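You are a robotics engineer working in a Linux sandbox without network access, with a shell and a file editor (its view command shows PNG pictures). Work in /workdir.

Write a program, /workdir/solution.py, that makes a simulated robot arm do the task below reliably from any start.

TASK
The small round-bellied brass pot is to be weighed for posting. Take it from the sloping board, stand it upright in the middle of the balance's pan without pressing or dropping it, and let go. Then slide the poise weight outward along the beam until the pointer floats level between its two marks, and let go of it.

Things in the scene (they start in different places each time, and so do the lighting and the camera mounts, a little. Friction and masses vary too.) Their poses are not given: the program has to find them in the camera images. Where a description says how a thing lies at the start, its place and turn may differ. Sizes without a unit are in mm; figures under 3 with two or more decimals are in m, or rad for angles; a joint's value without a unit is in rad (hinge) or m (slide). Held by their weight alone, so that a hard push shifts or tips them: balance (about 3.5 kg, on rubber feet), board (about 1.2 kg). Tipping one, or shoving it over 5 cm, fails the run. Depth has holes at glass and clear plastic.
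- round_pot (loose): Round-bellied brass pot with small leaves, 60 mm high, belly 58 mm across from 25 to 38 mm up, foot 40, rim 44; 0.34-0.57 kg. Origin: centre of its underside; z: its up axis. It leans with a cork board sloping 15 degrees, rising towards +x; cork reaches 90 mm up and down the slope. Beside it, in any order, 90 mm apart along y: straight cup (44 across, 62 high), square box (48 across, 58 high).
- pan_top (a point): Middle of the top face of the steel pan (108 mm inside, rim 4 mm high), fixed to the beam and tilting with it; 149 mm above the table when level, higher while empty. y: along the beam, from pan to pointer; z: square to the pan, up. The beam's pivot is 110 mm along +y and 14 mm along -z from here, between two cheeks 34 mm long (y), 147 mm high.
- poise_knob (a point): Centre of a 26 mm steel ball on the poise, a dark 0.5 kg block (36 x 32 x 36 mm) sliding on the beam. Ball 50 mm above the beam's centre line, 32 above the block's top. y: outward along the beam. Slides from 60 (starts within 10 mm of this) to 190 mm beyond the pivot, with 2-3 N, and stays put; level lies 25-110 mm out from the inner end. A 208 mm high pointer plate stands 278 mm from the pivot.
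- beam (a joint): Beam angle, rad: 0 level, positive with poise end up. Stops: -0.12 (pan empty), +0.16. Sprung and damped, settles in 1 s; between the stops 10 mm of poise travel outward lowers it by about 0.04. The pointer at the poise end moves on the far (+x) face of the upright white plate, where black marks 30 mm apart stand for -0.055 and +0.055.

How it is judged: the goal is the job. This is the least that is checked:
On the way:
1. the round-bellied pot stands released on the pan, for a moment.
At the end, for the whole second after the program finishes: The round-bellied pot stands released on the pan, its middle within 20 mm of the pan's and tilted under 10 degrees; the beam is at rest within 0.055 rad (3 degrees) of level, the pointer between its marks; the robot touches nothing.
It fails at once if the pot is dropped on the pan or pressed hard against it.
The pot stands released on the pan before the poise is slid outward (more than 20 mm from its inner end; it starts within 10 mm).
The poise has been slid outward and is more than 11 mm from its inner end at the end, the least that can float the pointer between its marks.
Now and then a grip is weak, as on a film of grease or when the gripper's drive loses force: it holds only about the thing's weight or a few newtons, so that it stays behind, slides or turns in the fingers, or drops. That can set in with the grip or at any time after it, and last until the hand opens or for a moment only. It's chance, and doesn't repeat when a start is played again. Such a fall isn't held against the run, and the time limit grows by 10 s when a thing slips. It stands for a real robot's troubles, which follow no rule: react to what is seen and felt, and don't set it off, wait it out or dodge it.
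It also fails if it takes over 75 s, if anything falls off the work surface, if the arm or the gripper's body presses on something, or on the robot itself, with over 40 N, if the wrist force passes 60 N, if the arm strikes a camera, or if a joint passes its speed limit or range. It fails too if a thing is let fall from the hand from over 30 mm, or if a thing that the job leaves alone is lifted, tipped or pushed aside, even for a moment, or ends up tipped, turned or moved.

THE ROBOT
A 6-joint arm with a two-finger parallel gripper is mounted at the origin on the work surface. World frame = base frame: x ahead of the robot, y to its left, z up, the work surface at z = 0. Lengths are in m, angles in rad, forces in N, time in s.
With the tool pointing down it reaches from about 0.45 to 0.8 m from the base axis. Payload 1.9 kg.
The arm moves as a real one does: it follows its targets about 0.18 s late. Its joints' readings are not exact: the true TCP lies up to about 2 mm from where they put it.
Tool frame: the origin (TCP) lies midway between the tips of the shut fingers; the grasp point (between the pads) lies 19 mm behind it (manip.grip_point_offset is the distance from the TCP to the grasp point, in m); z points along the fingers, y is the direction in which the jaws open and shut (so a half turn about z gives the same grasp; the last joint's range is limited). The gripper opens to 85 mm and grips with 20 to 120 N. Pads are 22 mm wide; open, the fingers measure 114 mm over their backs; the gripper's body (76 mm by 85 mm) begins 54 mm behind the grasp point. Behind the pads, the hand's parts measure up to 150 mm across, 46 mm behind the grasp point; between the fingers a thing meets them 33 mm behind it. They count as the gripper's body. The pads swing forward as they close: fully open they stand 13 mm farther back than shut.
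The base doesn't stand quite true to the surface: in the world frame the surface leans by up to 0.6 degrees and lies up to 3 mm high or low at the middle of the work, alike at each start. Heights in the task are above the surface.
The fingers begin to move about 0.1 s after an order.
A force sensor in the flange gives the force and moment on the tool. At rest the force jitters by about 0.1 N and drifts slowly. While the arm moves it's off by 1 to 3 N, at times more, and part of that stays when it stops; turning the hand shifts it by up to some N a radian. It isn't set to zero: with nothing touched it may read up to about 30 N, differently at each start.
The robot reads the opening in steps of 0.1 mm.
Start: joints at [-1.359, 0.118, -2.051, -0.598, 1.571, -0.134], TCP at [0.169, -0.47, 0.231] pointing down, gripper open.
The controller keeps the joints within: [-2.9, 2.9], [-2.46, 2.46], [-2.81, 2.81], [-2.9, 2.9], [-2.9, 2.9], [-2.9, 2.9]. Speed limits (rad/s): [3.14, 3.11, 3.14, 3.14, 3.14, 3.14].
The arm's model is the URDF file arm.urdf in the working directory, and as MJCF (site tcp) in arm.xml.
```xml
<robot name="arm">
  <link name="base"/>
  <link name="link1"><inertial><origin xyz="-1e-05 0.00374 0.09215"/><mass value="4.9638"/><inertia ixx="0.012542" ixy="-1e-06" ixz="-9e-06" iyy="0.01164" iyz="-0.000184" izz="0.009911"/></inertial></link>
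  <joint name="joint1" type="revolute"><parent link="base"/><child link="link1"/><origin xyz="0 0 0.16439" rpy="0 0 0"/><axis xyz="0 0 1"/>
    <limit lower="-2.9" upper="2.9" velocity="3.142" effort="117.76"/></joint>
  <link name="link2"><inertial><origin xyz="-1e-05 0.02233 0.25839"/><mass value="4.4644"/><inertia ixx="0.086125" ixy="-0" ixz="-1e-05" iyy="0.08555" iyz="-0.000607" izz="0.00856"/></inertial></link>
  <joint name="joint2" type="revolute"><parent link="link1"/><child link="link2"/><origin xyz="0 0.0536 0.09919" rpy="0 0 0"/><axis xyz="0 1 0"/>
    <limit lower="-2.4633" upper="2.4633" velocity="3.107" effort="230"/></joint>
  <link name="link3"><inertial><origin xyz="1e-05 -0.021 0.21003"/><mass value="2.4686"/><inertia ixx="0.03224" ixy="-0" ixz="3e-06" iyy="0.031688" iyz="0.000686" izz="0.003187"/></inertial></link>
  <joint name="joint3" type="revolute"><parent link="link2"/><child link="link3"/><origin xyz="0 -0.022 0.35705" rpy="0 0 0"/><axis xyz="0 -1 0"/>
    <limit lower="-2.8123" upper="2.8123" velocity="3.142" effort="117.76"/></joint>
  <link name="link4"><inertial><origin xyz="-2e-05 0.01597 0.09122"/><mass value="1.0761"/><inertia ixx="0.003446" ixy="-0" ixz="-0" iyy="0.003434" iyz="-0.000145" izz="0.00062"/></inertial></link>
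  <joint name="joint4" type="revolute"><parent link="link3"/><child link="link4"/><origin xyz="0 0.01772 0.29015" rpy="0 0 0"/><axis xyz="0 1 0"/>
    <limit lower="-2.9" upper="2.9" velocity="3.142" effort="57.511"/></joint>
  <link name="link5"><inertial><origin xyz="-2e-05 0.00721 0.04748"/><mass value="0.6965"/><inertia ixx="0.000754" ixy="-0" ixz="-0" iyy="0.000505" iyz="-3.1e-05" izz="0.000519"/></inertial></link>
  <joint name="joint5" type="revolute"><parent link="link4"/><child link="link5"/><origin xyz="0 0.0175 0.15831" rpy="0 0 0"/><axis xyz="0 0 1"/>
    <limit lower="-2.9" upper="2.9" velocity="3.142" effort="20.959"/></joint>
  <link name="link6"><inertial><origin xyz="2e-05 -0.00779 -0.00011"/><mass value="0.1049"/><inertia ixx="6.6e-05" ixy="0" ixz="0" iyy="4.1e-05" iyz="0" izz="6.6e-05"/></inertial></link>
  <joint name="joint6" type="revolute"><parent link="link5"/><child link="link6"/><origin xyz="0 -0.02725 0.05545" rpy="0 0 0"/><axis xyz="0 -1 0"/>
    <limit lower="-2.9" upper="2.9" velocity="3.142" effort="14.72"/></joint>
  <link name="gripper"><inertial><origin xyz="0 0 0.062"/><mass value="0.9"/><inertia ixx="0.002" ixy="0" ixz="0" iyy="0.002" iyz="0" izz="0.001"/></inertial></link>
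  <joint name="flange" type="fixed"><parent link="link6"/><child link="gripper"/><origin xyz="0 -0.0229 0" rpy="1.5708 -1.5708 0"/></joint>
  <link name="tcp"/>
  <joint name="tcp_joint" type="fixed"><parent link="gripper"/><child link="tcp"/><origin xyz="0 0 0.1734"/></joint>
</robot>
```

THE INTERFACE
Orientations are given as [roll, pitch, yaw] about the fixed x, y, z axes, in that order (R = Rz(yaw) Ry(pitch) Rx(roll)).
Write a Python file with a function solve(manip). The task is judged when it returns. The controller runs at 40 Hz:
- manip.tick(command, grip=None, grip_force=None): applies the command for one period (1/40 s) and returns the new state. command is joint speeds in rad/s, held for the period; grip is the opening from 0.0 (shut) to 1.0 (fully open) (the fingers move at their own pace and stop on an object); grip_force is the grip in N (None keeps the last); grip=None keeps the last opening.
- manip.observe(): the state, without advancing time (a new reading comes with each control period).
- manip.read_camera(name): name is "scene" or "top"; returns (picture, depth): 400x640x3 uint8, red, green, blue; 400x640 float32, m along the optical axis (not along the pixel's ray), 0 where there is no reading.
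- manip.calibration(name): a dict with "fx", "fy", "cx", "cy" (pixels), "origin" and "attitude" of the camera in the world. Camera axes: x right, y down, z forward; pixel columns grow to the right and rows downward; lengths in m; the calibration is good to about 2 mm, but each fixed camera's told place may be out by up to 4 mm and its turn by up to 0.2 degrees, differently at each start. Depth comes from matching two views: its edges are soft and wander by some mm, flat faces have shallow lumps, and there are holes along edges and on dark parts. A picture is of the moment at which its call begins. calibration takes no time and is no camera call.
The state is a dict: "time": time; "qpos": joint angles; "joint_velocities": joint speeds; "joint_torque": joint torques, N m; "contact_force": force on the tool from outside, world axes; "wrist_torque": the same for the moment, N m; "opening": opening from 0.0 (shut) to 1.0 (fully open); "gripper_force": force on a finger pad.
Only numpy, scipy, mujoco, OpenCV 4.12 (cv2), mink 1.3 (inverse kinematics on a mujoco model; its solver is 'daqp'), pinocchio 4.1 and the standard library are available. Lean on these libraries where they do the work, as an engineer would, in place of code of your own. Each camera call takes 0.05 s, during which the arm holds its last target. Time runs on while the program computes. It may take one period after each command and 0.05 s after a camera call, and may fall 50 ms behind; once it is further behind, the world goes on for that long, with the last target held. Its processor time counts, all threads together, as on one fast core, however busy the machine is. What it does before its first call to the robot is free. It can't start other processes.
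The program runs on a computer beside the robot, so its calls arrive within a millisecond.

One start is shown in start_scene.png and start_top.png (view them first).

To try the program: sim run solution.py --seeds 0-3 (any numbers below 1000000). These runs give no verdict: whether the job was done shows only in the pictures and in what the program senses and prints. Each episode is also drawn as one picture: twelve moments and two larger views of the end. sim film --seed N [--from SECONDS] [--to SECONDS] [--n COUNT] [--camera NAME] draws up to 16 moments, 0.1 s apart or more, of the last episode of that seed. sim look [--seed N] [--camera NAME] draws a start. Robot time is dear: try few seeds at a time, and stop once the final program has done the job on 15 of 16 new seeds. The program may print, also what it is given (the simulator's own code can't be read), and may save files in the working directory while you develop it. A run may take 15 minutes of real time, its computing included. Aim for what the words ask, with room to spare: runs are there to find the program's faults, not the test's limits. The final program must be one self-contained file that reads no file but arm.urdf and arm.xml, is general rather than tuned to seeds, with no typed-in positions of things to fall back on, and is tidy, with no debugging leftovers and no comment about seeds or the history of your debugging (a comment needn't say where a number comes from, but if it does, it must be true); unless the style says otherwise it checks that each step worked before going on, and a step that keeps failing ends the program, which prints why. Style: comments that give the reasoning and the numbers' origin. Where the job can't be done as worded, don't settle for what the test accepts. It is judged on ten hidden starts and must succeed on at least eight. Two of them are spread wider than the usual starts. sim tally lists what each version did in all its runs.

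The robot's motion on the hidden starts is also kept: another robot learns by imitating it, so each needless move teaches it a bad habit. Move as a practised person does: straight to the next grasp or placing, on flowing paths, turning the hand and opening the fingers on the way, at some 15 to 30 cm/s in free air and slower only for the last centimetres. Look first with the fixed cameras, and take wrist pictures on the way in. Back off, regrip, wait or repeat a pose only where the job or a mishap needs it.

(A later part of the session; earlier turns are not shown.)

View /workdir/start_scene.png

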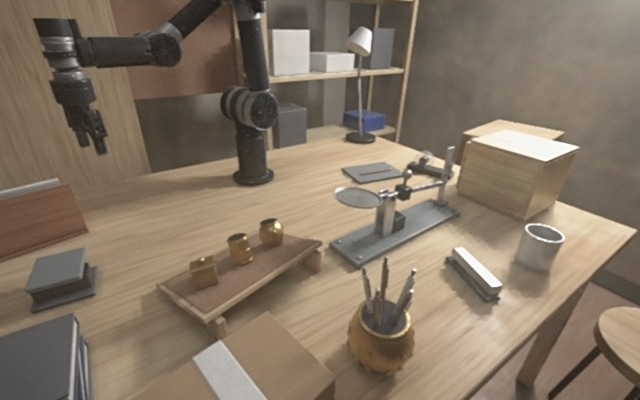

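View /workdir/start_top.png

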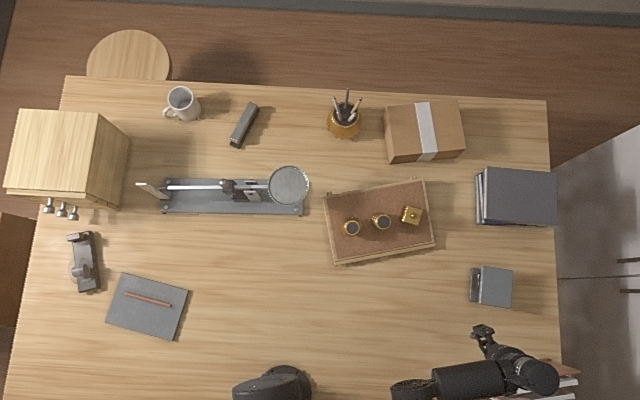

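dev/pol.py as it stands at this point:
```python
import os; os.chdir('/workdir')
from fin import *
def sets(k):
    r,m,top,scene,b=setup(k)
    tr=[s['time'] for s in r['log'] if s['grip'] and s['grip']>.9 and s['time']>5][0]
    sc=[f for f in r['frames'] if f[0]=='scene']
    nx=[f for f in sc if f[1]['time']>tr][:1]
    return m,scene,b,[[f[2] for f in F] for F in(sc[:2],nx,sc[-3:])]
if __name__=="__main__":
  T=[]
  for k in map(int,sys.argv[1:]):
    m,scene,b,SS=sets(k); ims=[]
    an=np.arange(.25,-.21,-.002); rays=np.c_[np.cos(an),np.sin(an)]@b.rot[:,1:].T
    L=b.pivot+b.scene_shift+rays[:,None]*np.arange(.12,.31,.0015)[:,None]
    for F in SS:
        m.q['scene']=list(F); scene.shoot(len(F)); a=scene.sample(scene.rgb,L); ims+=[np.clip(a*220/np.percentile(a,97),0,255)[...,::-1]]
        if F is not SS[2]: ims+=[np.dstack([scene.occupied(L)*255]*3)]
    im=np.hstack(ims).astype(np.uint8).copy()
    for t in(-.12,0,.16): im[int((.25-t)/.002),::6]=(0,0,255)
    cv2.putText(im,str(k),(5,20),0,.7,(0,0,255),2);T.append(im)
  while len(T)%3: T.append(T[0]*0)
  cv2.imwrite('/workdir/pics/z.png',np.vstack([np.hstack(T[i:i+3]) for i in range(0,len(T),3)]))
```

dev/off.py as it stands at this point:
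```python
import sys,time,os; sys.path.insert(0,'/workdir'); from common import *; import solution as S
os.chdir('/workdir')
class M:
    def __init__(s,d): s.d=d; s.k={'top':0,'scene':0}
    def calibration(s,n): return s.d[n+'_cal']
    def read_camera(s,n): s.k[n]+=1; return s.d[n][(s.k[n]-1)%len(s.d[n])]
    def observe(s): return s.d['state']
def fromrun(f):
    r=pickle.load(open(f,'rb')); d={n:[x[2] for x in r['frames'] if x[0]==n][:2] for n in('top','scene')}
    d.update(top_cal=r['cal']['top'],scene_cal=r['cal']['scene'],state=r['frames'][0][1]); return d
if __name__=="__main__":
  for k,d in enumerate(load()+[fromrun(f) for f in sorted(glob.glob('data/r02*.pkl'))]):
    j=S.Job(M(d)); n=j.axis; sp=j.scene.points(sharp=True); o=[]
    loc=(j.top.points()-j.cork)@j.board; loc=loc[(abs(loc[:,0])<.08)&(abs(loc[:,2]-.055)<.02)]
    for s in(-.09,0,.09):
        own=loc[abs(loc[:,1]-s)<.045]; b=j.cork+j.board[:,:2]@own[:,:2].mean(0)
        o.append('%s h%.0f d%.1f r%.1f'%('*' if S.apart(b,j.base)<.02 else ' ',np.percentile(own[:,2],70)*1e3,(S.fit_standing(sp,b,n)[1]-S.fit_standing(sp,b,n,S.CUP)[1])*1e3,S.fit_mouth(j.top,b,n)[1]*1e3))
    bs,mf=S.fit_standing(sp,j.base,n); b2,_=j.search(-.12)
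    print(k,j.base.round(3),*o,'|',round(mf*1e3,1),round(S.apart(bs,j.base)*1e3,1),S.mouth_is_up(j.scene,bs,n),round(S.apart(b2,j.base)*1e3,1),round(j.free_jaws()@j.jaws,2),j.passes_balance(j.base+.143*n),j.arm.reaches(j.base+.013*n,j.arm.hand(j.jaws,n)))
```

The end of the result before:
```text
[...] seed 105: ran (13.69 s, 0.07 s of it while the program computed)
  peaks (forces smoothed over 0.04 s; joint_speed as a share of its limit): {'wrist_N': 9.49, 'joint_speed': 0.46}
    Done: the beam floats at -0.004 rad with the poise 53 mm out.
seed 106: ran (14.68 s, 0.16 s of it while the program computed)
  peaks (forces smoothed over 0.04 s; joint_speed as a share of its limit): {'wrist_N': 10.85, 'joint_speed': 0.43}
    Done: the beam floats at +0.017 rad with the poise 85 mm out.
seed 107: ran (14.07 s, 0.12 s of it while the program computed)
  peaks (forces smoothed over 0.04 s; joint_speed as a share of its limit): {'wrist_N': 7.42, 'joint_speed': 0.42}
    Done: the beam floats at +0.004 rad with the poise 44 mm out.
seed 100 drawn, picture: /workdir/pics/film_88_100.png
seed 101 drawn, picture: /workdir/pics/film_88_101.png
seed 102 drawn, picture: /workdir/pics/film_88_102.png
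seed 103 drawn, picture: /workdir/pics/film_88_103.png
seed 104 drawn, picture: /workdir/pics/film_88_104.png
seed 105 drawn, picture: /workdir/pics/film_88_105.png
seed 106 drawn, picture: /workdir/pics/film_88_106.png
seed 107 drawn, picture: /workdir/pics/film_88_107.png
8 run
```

```bash
cd /workdir; sim run solution.py --seeds 108-115 | grep -v -e printed -e drawn; python - <<'E'
import cv2,glob,numpy as np
for n,ks in(('a',range(100,108)),('b',range(108,116))):
    T=[]
    for k in ks:
        im=cv2.imread(sorted(glob.glob(f'/workdir/pics/film_*_{k}.png'))[-1])[675:]
        t=np.hstack([im[100:360,110:470],im[90:350,720:1130]]); t=cv2.resize(t,None,fx=1.3,fy=1.3,interpolation=cv2.INTER_CUBIC); cv2.putText(t,str(k),(5,25),0,.8,(0,0,255),2); T.append(t)
    cv2.imwrite(f'/workdir/pics/end_{n}.png',np.vstack([np.hstack(T[i:i+2]) for i in range(0,8,2)]))
E
```

View /workdir/pics/end_a.png

View /workdir/pics/end_b.png

```text
seed 108: ran (13.88 s, 0.06 s of it while the program computed)
  peaks (forces smoothed over 0.04 s; joint_speed as a share of its limit): {'wrist_N': 9.45, 'joint_speed': 0.42}
    Done: the beam floats at -0.001 rad with the poise 59 mm out.
seed 109: ran (13.82 s, 0.07 s of it while the program computed)
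  peaks (forces smoothed over 0.04 s; joint_speed as a share of its limit): {'wrist_N': 7.33, 'joint_speed': 0.42}
    Done: the beam floats at -0.003 rad with the poise 40 mm out.
seed 110: ran (14.01 s, 0.06 s of it while the program computed)
  peaks (forces smoothed over 0.04 s; joint_speed as a share of its limit): {'wrist_N': 11.89, 'joint_speed': 0.45}
    Done: the beam floats at +0.006 rad with the poise 53 mm out.
seed 111: ran (14.27 s, 0.09 s of it while the program computed)
  peaks (forces smoothed over 0.04 s; joint_speed as a share of its limit): {'wrist_N': 9.94, 'joint_speed': 0.41}
    Done: the beam floats at +0.003 rad with the poise 66 mm out.
seed 112: ran (13.72 s)
  peaks (forces smoothed over 0.04 s; joint_speed as a share of its limit): {'wrist_N': 11.96, 'joint_speed': 0.43}
    Done: the beam floats at -0.012 rad with the poise 52 mm out.
seed 113: ran (14.37 s, 0.12 s of it while the program computed)
  peaks (forces smoothed over 0.04 s; joint_speed as a share of its limit): {'wrist_N': 8.91, 'joint_speed': 0.41}
    Done: the beam floats at -0.017 rad with the poise 93 mm out.
seed 114: ran (22.75 s, 0.17 s of it while the program computed)
  peaks (forces smoothed over 0.04 s; joint_speed as a share of its limit): {'wrist_N': 8.28, 'joint_speed': 0.43}
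    The pot does not stand in the middle of the pan.
    Done: the beam floats at -0.022 rad with the poise 90 mm out.
seed 115: ran (14.17 s)
  peaks (forces smoothed over 0.04 s; joint_speed as a share of its limit): {'wrist_N': 9.7, 'joint_speed': 0.46}
    Done: the beam floats at -0.023 rad with the poise 65 mm out.
8 run
```

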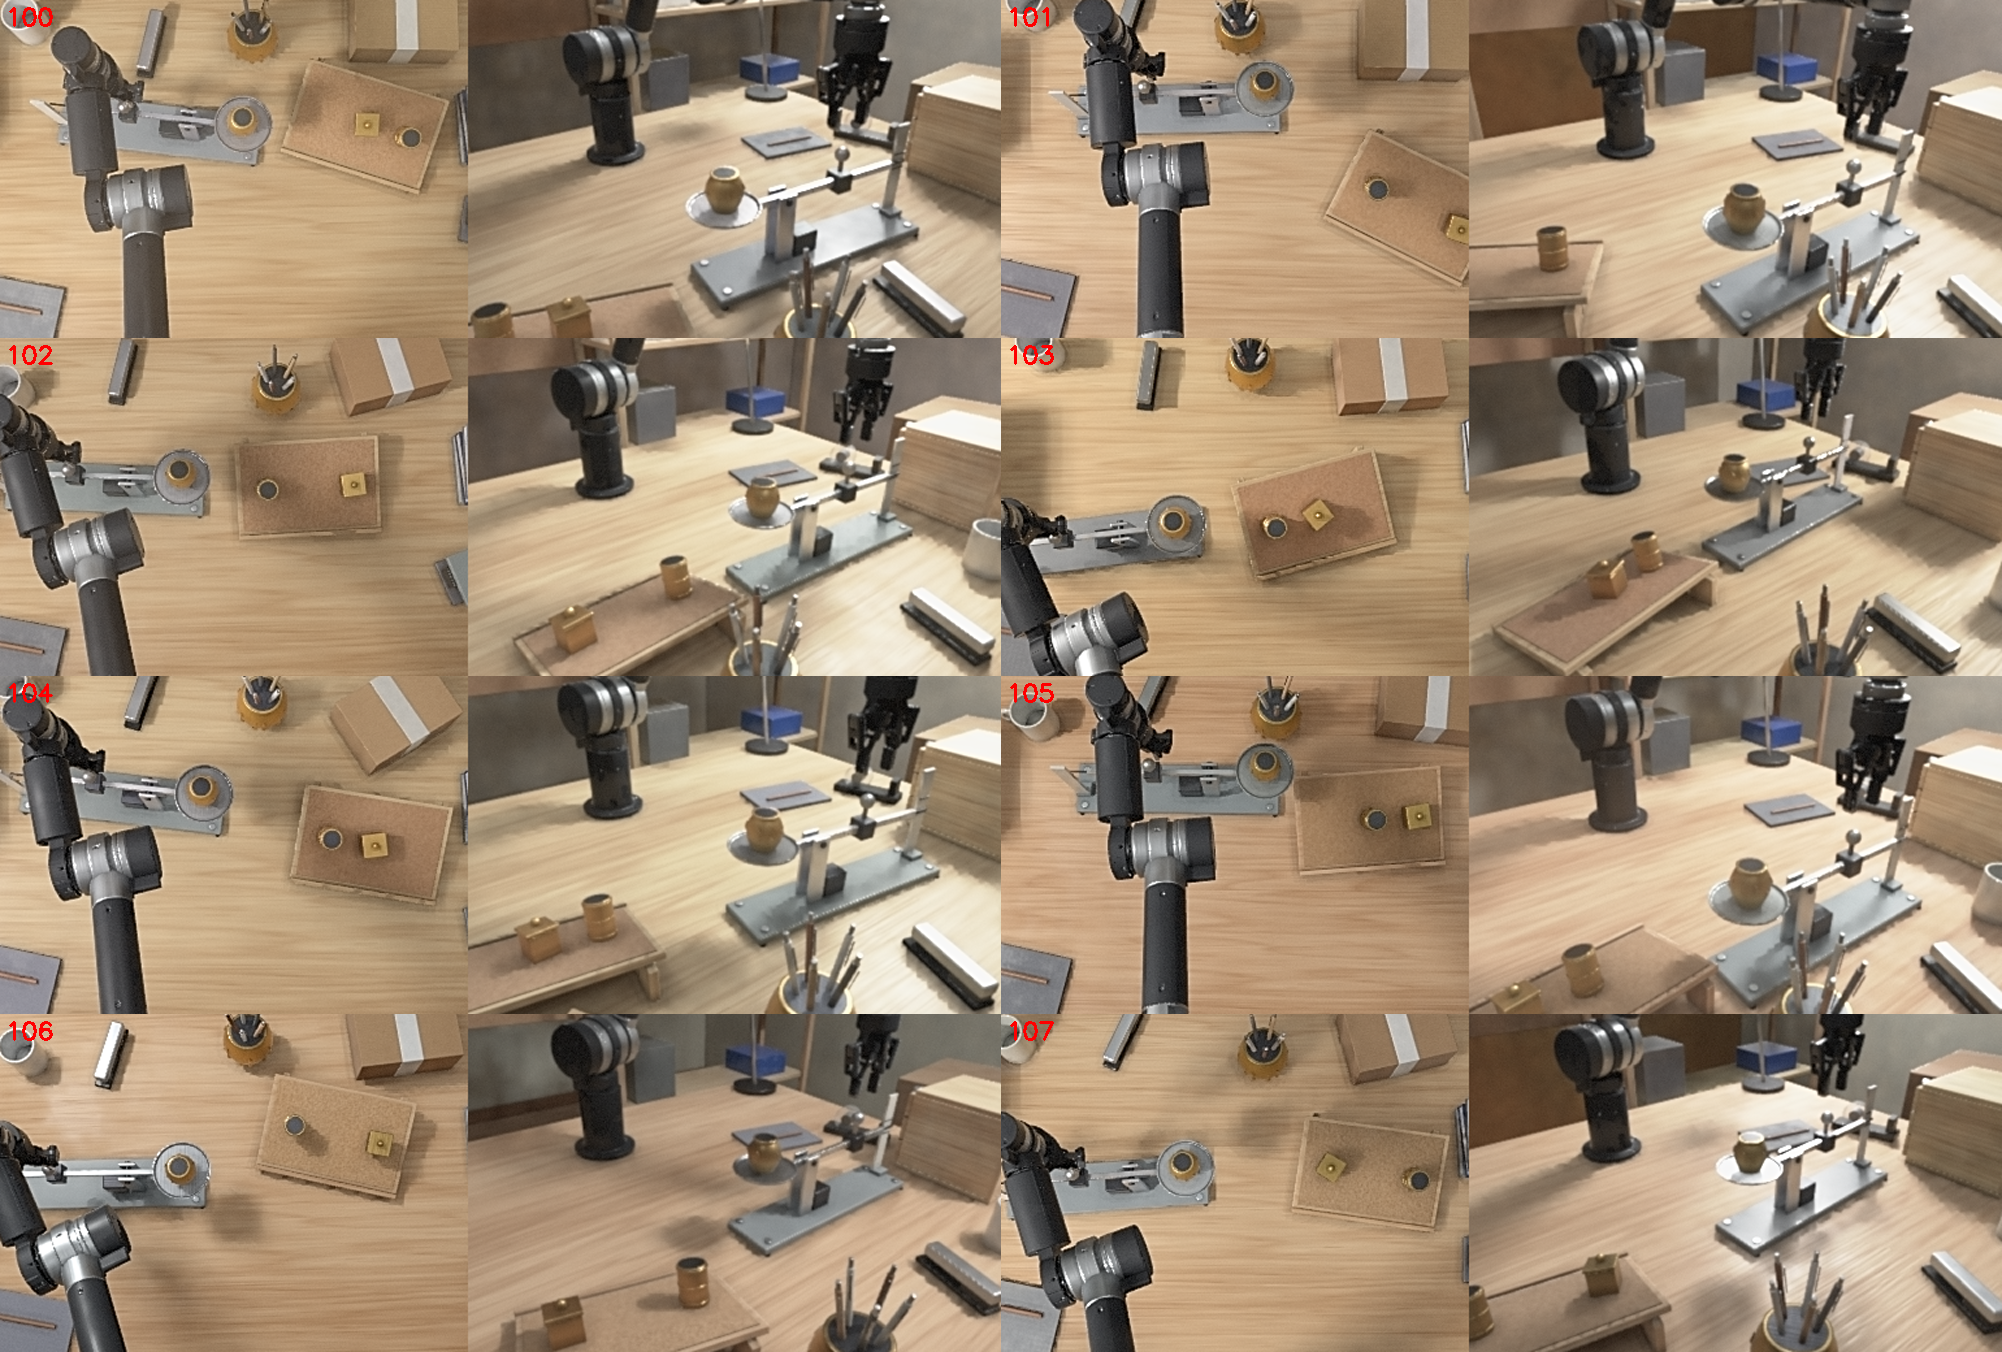

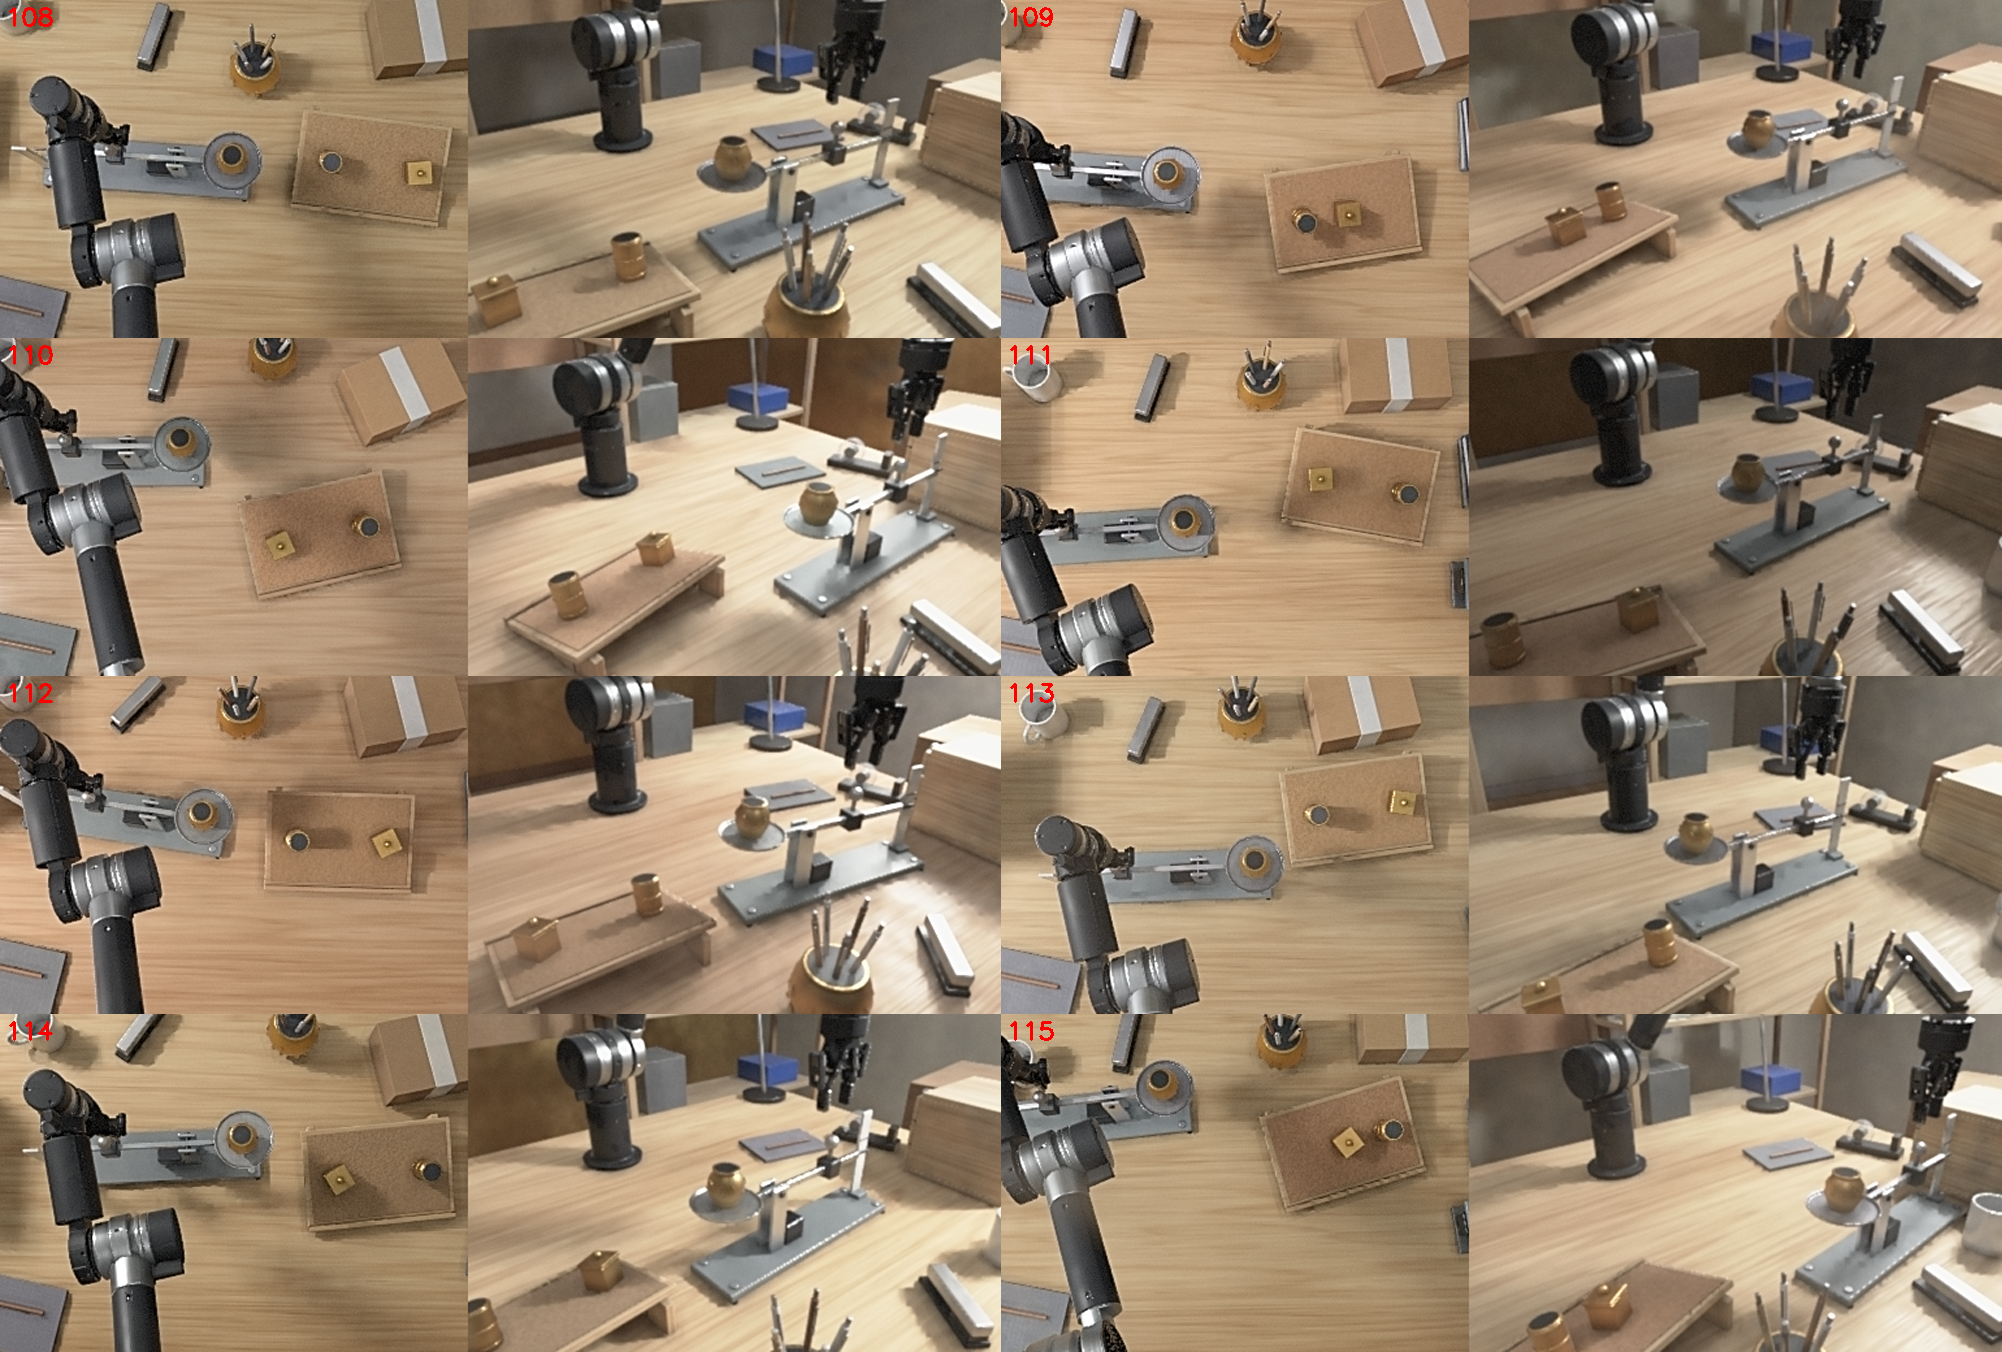

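View /workdir/pics/film_88_102.png

```bash
cd /workdir; sim film --seed 114 --from 6.5 --to 14 --n 12 --camera top; sim tally solution.py; sed -n 1,62p solution.py; grep -n -i -e seed -e debug solution.py; wc -l solution.py
```

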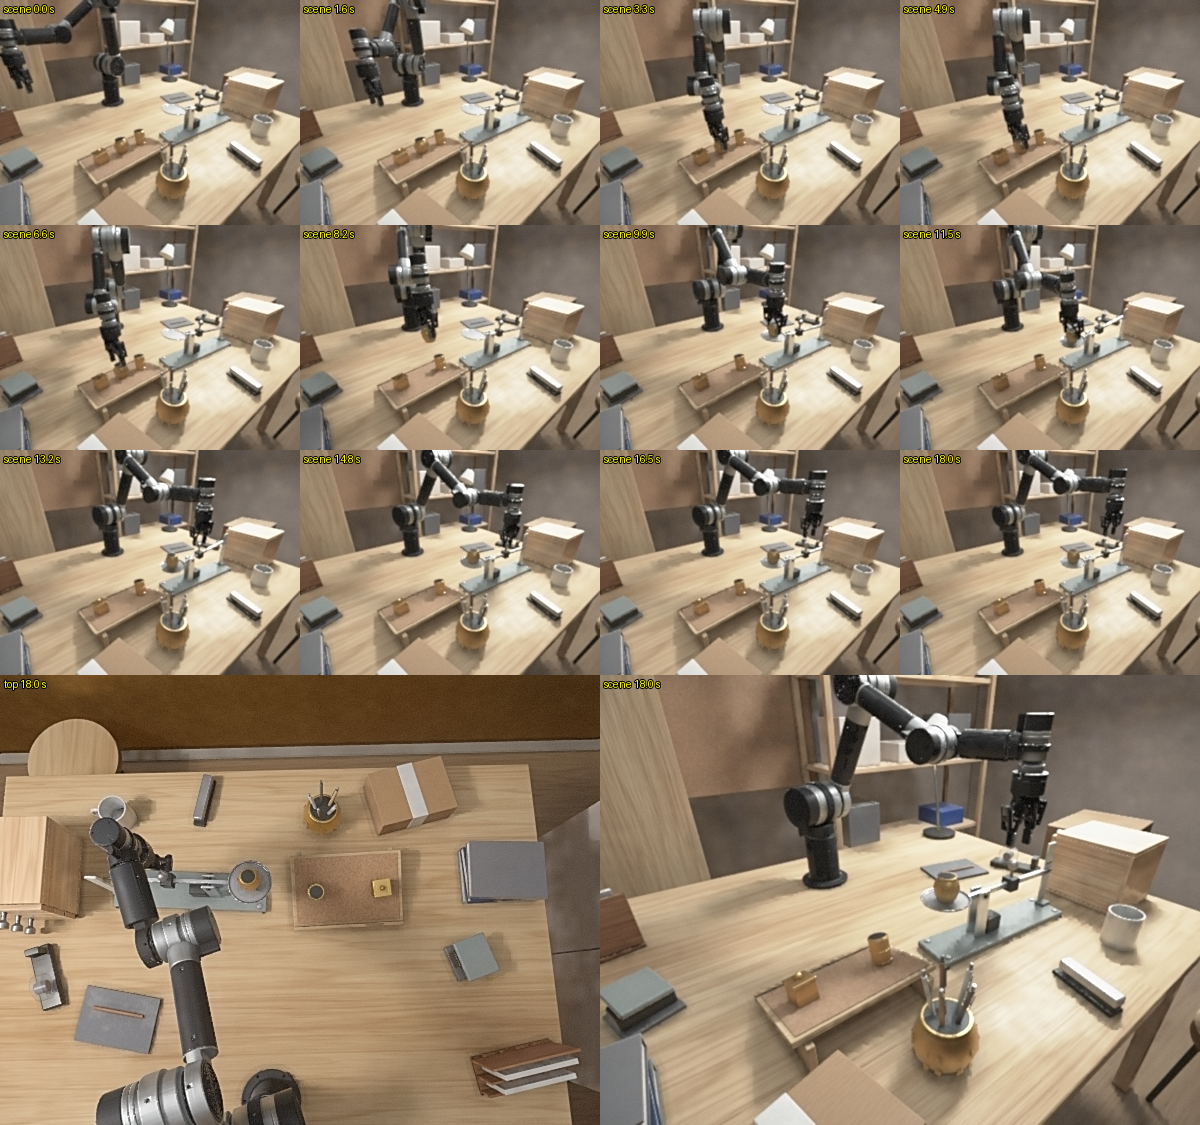

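```text
picture: /workdir/pics/part_1_114.png
version 1, dev/cap.py: 4 runs, on seeds 0-3; peak wrist force 0 N, highest fall 0 mm, largest shift of a thing to be left alone 0 mm
version 2, dev/cap.py: 20 runs, on seeds 0-19; peak wrist force 0 N, highest fall 0 mm, largest shift of a thing to be left alone 0 mm
version 3, dev/rec.py: 10 runs, on seeds 0-9; peak wrist force 13 N, highest fall 0 mm, largest shift of a thing to be left alone 1 mm
version 4, dev/drop.py: 8 runs, on seeds 20-27; peak wrist force 60 N, highest fall 99 mm, largest shift of a thing to be left alone 107 mm
version 5, dev/rec.py: 16 runs, on seeds 30-37,40-47; peak wrist force 13 N, highest fall 0 mm, largest shift of a thing to be left alone 1 mm
version 6, dev/fault.py: 13 runs, on seeds 50-57; peak wrist force 38 N, highest fall 8 mm, largest shift of a thing to be left alone 8 mm
version 7, dev/offc.py: 2 runs, on seeds 58; peak wrist force 10 N, highest fall 0 mm, largest shift of a thing to be left alone 0 mm
version 8, dev/watch.py: 1 runs, on seeds 37; peak wrist force 11 N, highest fall 0 mm, largest shift of a thing to be left alone 0 mm
version 9, dev/rec.py: 5 runs, on seeds 34-35,37,40,45; peak wrist force 12 N, highest fall 0 mm, largest shift of a thing to be left alone 1 mm
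version 10, dev/rim.py: 1 runs, on seeds 37; peak wrist force 11 N, highest fall 1 mm, largest shift of a thing to be left alone 0 mm
version 11, solution.py as it stands: 16 runs, on seeds 100-115; peak wrist force 12 N, highest fall 0 mm, largest shift of a thing to be left alone 1 mm
"""Weigh the round brass pot on the beam balance.

1. Find the board, the pot and the balance with the two fixed cameras.
2. Grip the pot's belly square to the board and carry it to the pan.
3. Follow the pan down, watching the beam, and let go just short of its stop. The load that
   leaves the wrist at that moment tells how far the poise has to go.
4. Take the poise knob loosely, slide it there, let go, read the beam, and nudge if need be.

A pot that slips in the fingers, or glides off the middle of the tilted pan, is found and grasped
again as long as it stands. One that has fallen over ends the program.

Lengths are in m, angles in rad, forces in N. A "frame" is a matrix whose columns are its axes.
"""
import cv2
import mink
import mujoco
import numpy as np
from scipy import ndimage, optimize
from scipy.spatial.transform import Rotation

cv2.setNumThreads(1)  # all threads' time counts, so more of them gain nothing

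# From the task's description.
DT = 1 / 40
JAW = 0.085                           # widest opening
POT_HEIGHT = 0.060
SLOPE = np.tan(np.radians(15))        # of the board
PAN = np.array([0.0, -0.110, 0.014])  # the pan's middle, from the pivot, in the beam's frame
PAN_ARM = -PAN[1]
PIVOT_HEIGHT = 0.149 - PAN[2]
KNOB, KNOB_UP = 0.026, 0.050          # the ball's width, and its height above the beam
POISE_IN, POISE_OUT = 0.060, 0.190
POISE_WEIGHT = 0.5 * 9.81
EMPTY, LOADED = -0.12, 0.16           # the beam's stops
# Outlines as (height, radius); the pot's second point only rounds off its lower half.
POT = np.array([(0, 0.020), (0.012, 0.026), (0.025, 0.029), (0.038, 0.029), (POT_HEIGHT, 0.022)])
CUP = np.array([(0, 0.022), (0.062, 0.022)])

# Measured on this rig.
# The work surface, z = a x + b y + c. It is the same at every start while the cameras' errors
# are not, so this mean of many depth fits is what the cameras are levelled against.
SURFACE = np.array([0.0048, 0.0, -0.0053])
RAD_PER_M = 5.2    # beam angle per poise travel: the task says about 4, nudges show 4.5 to 6
EXTRA_SHIFT = 0.003  # mean poise travel needed beyond what let_go works out
MOUTH = 0.0155     # radius of the pot's dark mouth in the top picture
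BELLY_GAP = 0.056  # the opening as read with the pads squeezed on the 58 mm belly

# Choices.
GRIP = 50.0        # some nine times the heaviest pot's weight
TIP_HEIGHT = 0.013  # TCP above the pot's foot: the belly is well on the pads and the rim is
#                     5 mm short of the palm, which lies 19 + 33 mm behind the TCP
EMPTY_GAP = 0.036  # narrower than any part of the pot (foot 40 mm): the hand is empty
AIM = PAN + [0, 0.002, 0]  # a pot only ever glides outward, so it is set down a shade inward
RELEASE_AT = 0.13  # the pan is then 3 mm above its stop: nothing is pressed, nothing falls
LEAN = 0.04        # how much more than the pan the held pot leans at that moment, see lower
LEVEL = 0.03       # about half of the marks' 0.055; the rest is room for the reading's error
CENTRED = 0.014    # of the 20 mm that the pot may stand off the pan's middle, likewise
UP = np.array([0.0, 0.0, 1.0])


class Failure(Exception):
    """A step cannot be done; the message says why."""
988 solution.py
```

```bash
cd /workdir; grep -n -e '^class ' -e '^def ' -e '    def ' solution.py | awk '{print $2,$3}' | cut -d'(' -f1 | sort | uniq -d; cd dev; cat > sh.py <<'E'
from pol import *; import off
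for k in range(50,58):
    f=f'/workdir/data/r{k:03d}.pkl'; j=S.Job(off.M(off.fromrun(f))); r=pickle.load(open(f,'rb'))
    a=j.top.rgb; b=r['frames'][-1][2][0].astype(np.float32); o=[]
    for s in(-.09,0,.09):
        c=j.cork+j.board@[0,s,.05]
        if S.apart(c,j.base)<.04: continue
        P=c+S.grid(.045,.001)@j.board[:,:2].T; A=j.top.sample(a,P).mean(-1)[15:-15,15:-15].copy(); B=j.top.sample(b,P).mean(-1)
        m=cv2.matchTemplate(B,A,cv2.TM_CCOEFF_NORMED); o.append((np.array(np.unravel_index(m.argmax(),m.shape))-15).tolist())
    print(k,o)
E
python sh.py
```

View /workdir/pics/part_1_114.png

```text
def __init__
50 [[1, -1], [0, -1]]
51 [[0, 0], [0, 0]]
52 [[-1, 0], [0, 0]]
53 [[0, 0], [0, 0]]
54 [[0, 0], [0, 0]]
55 [[0, 0], [0, 0]]
56 [[0, 0], [0, 0]]
57 [[0, 0], [1, 0]]
```

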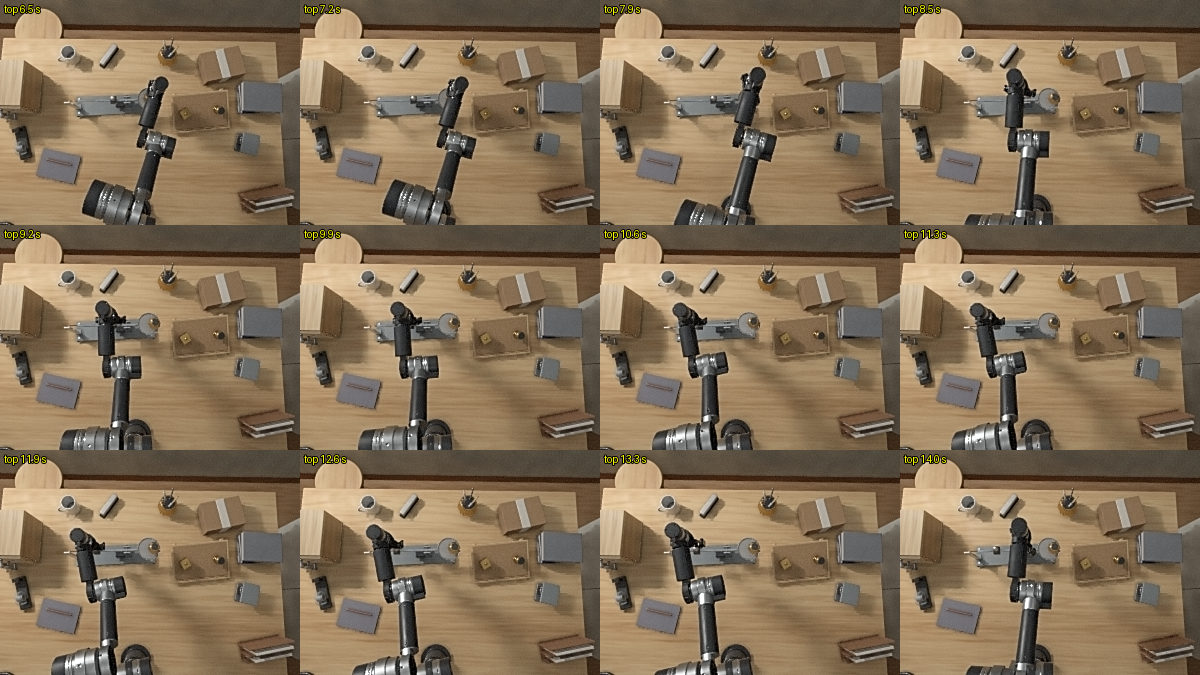

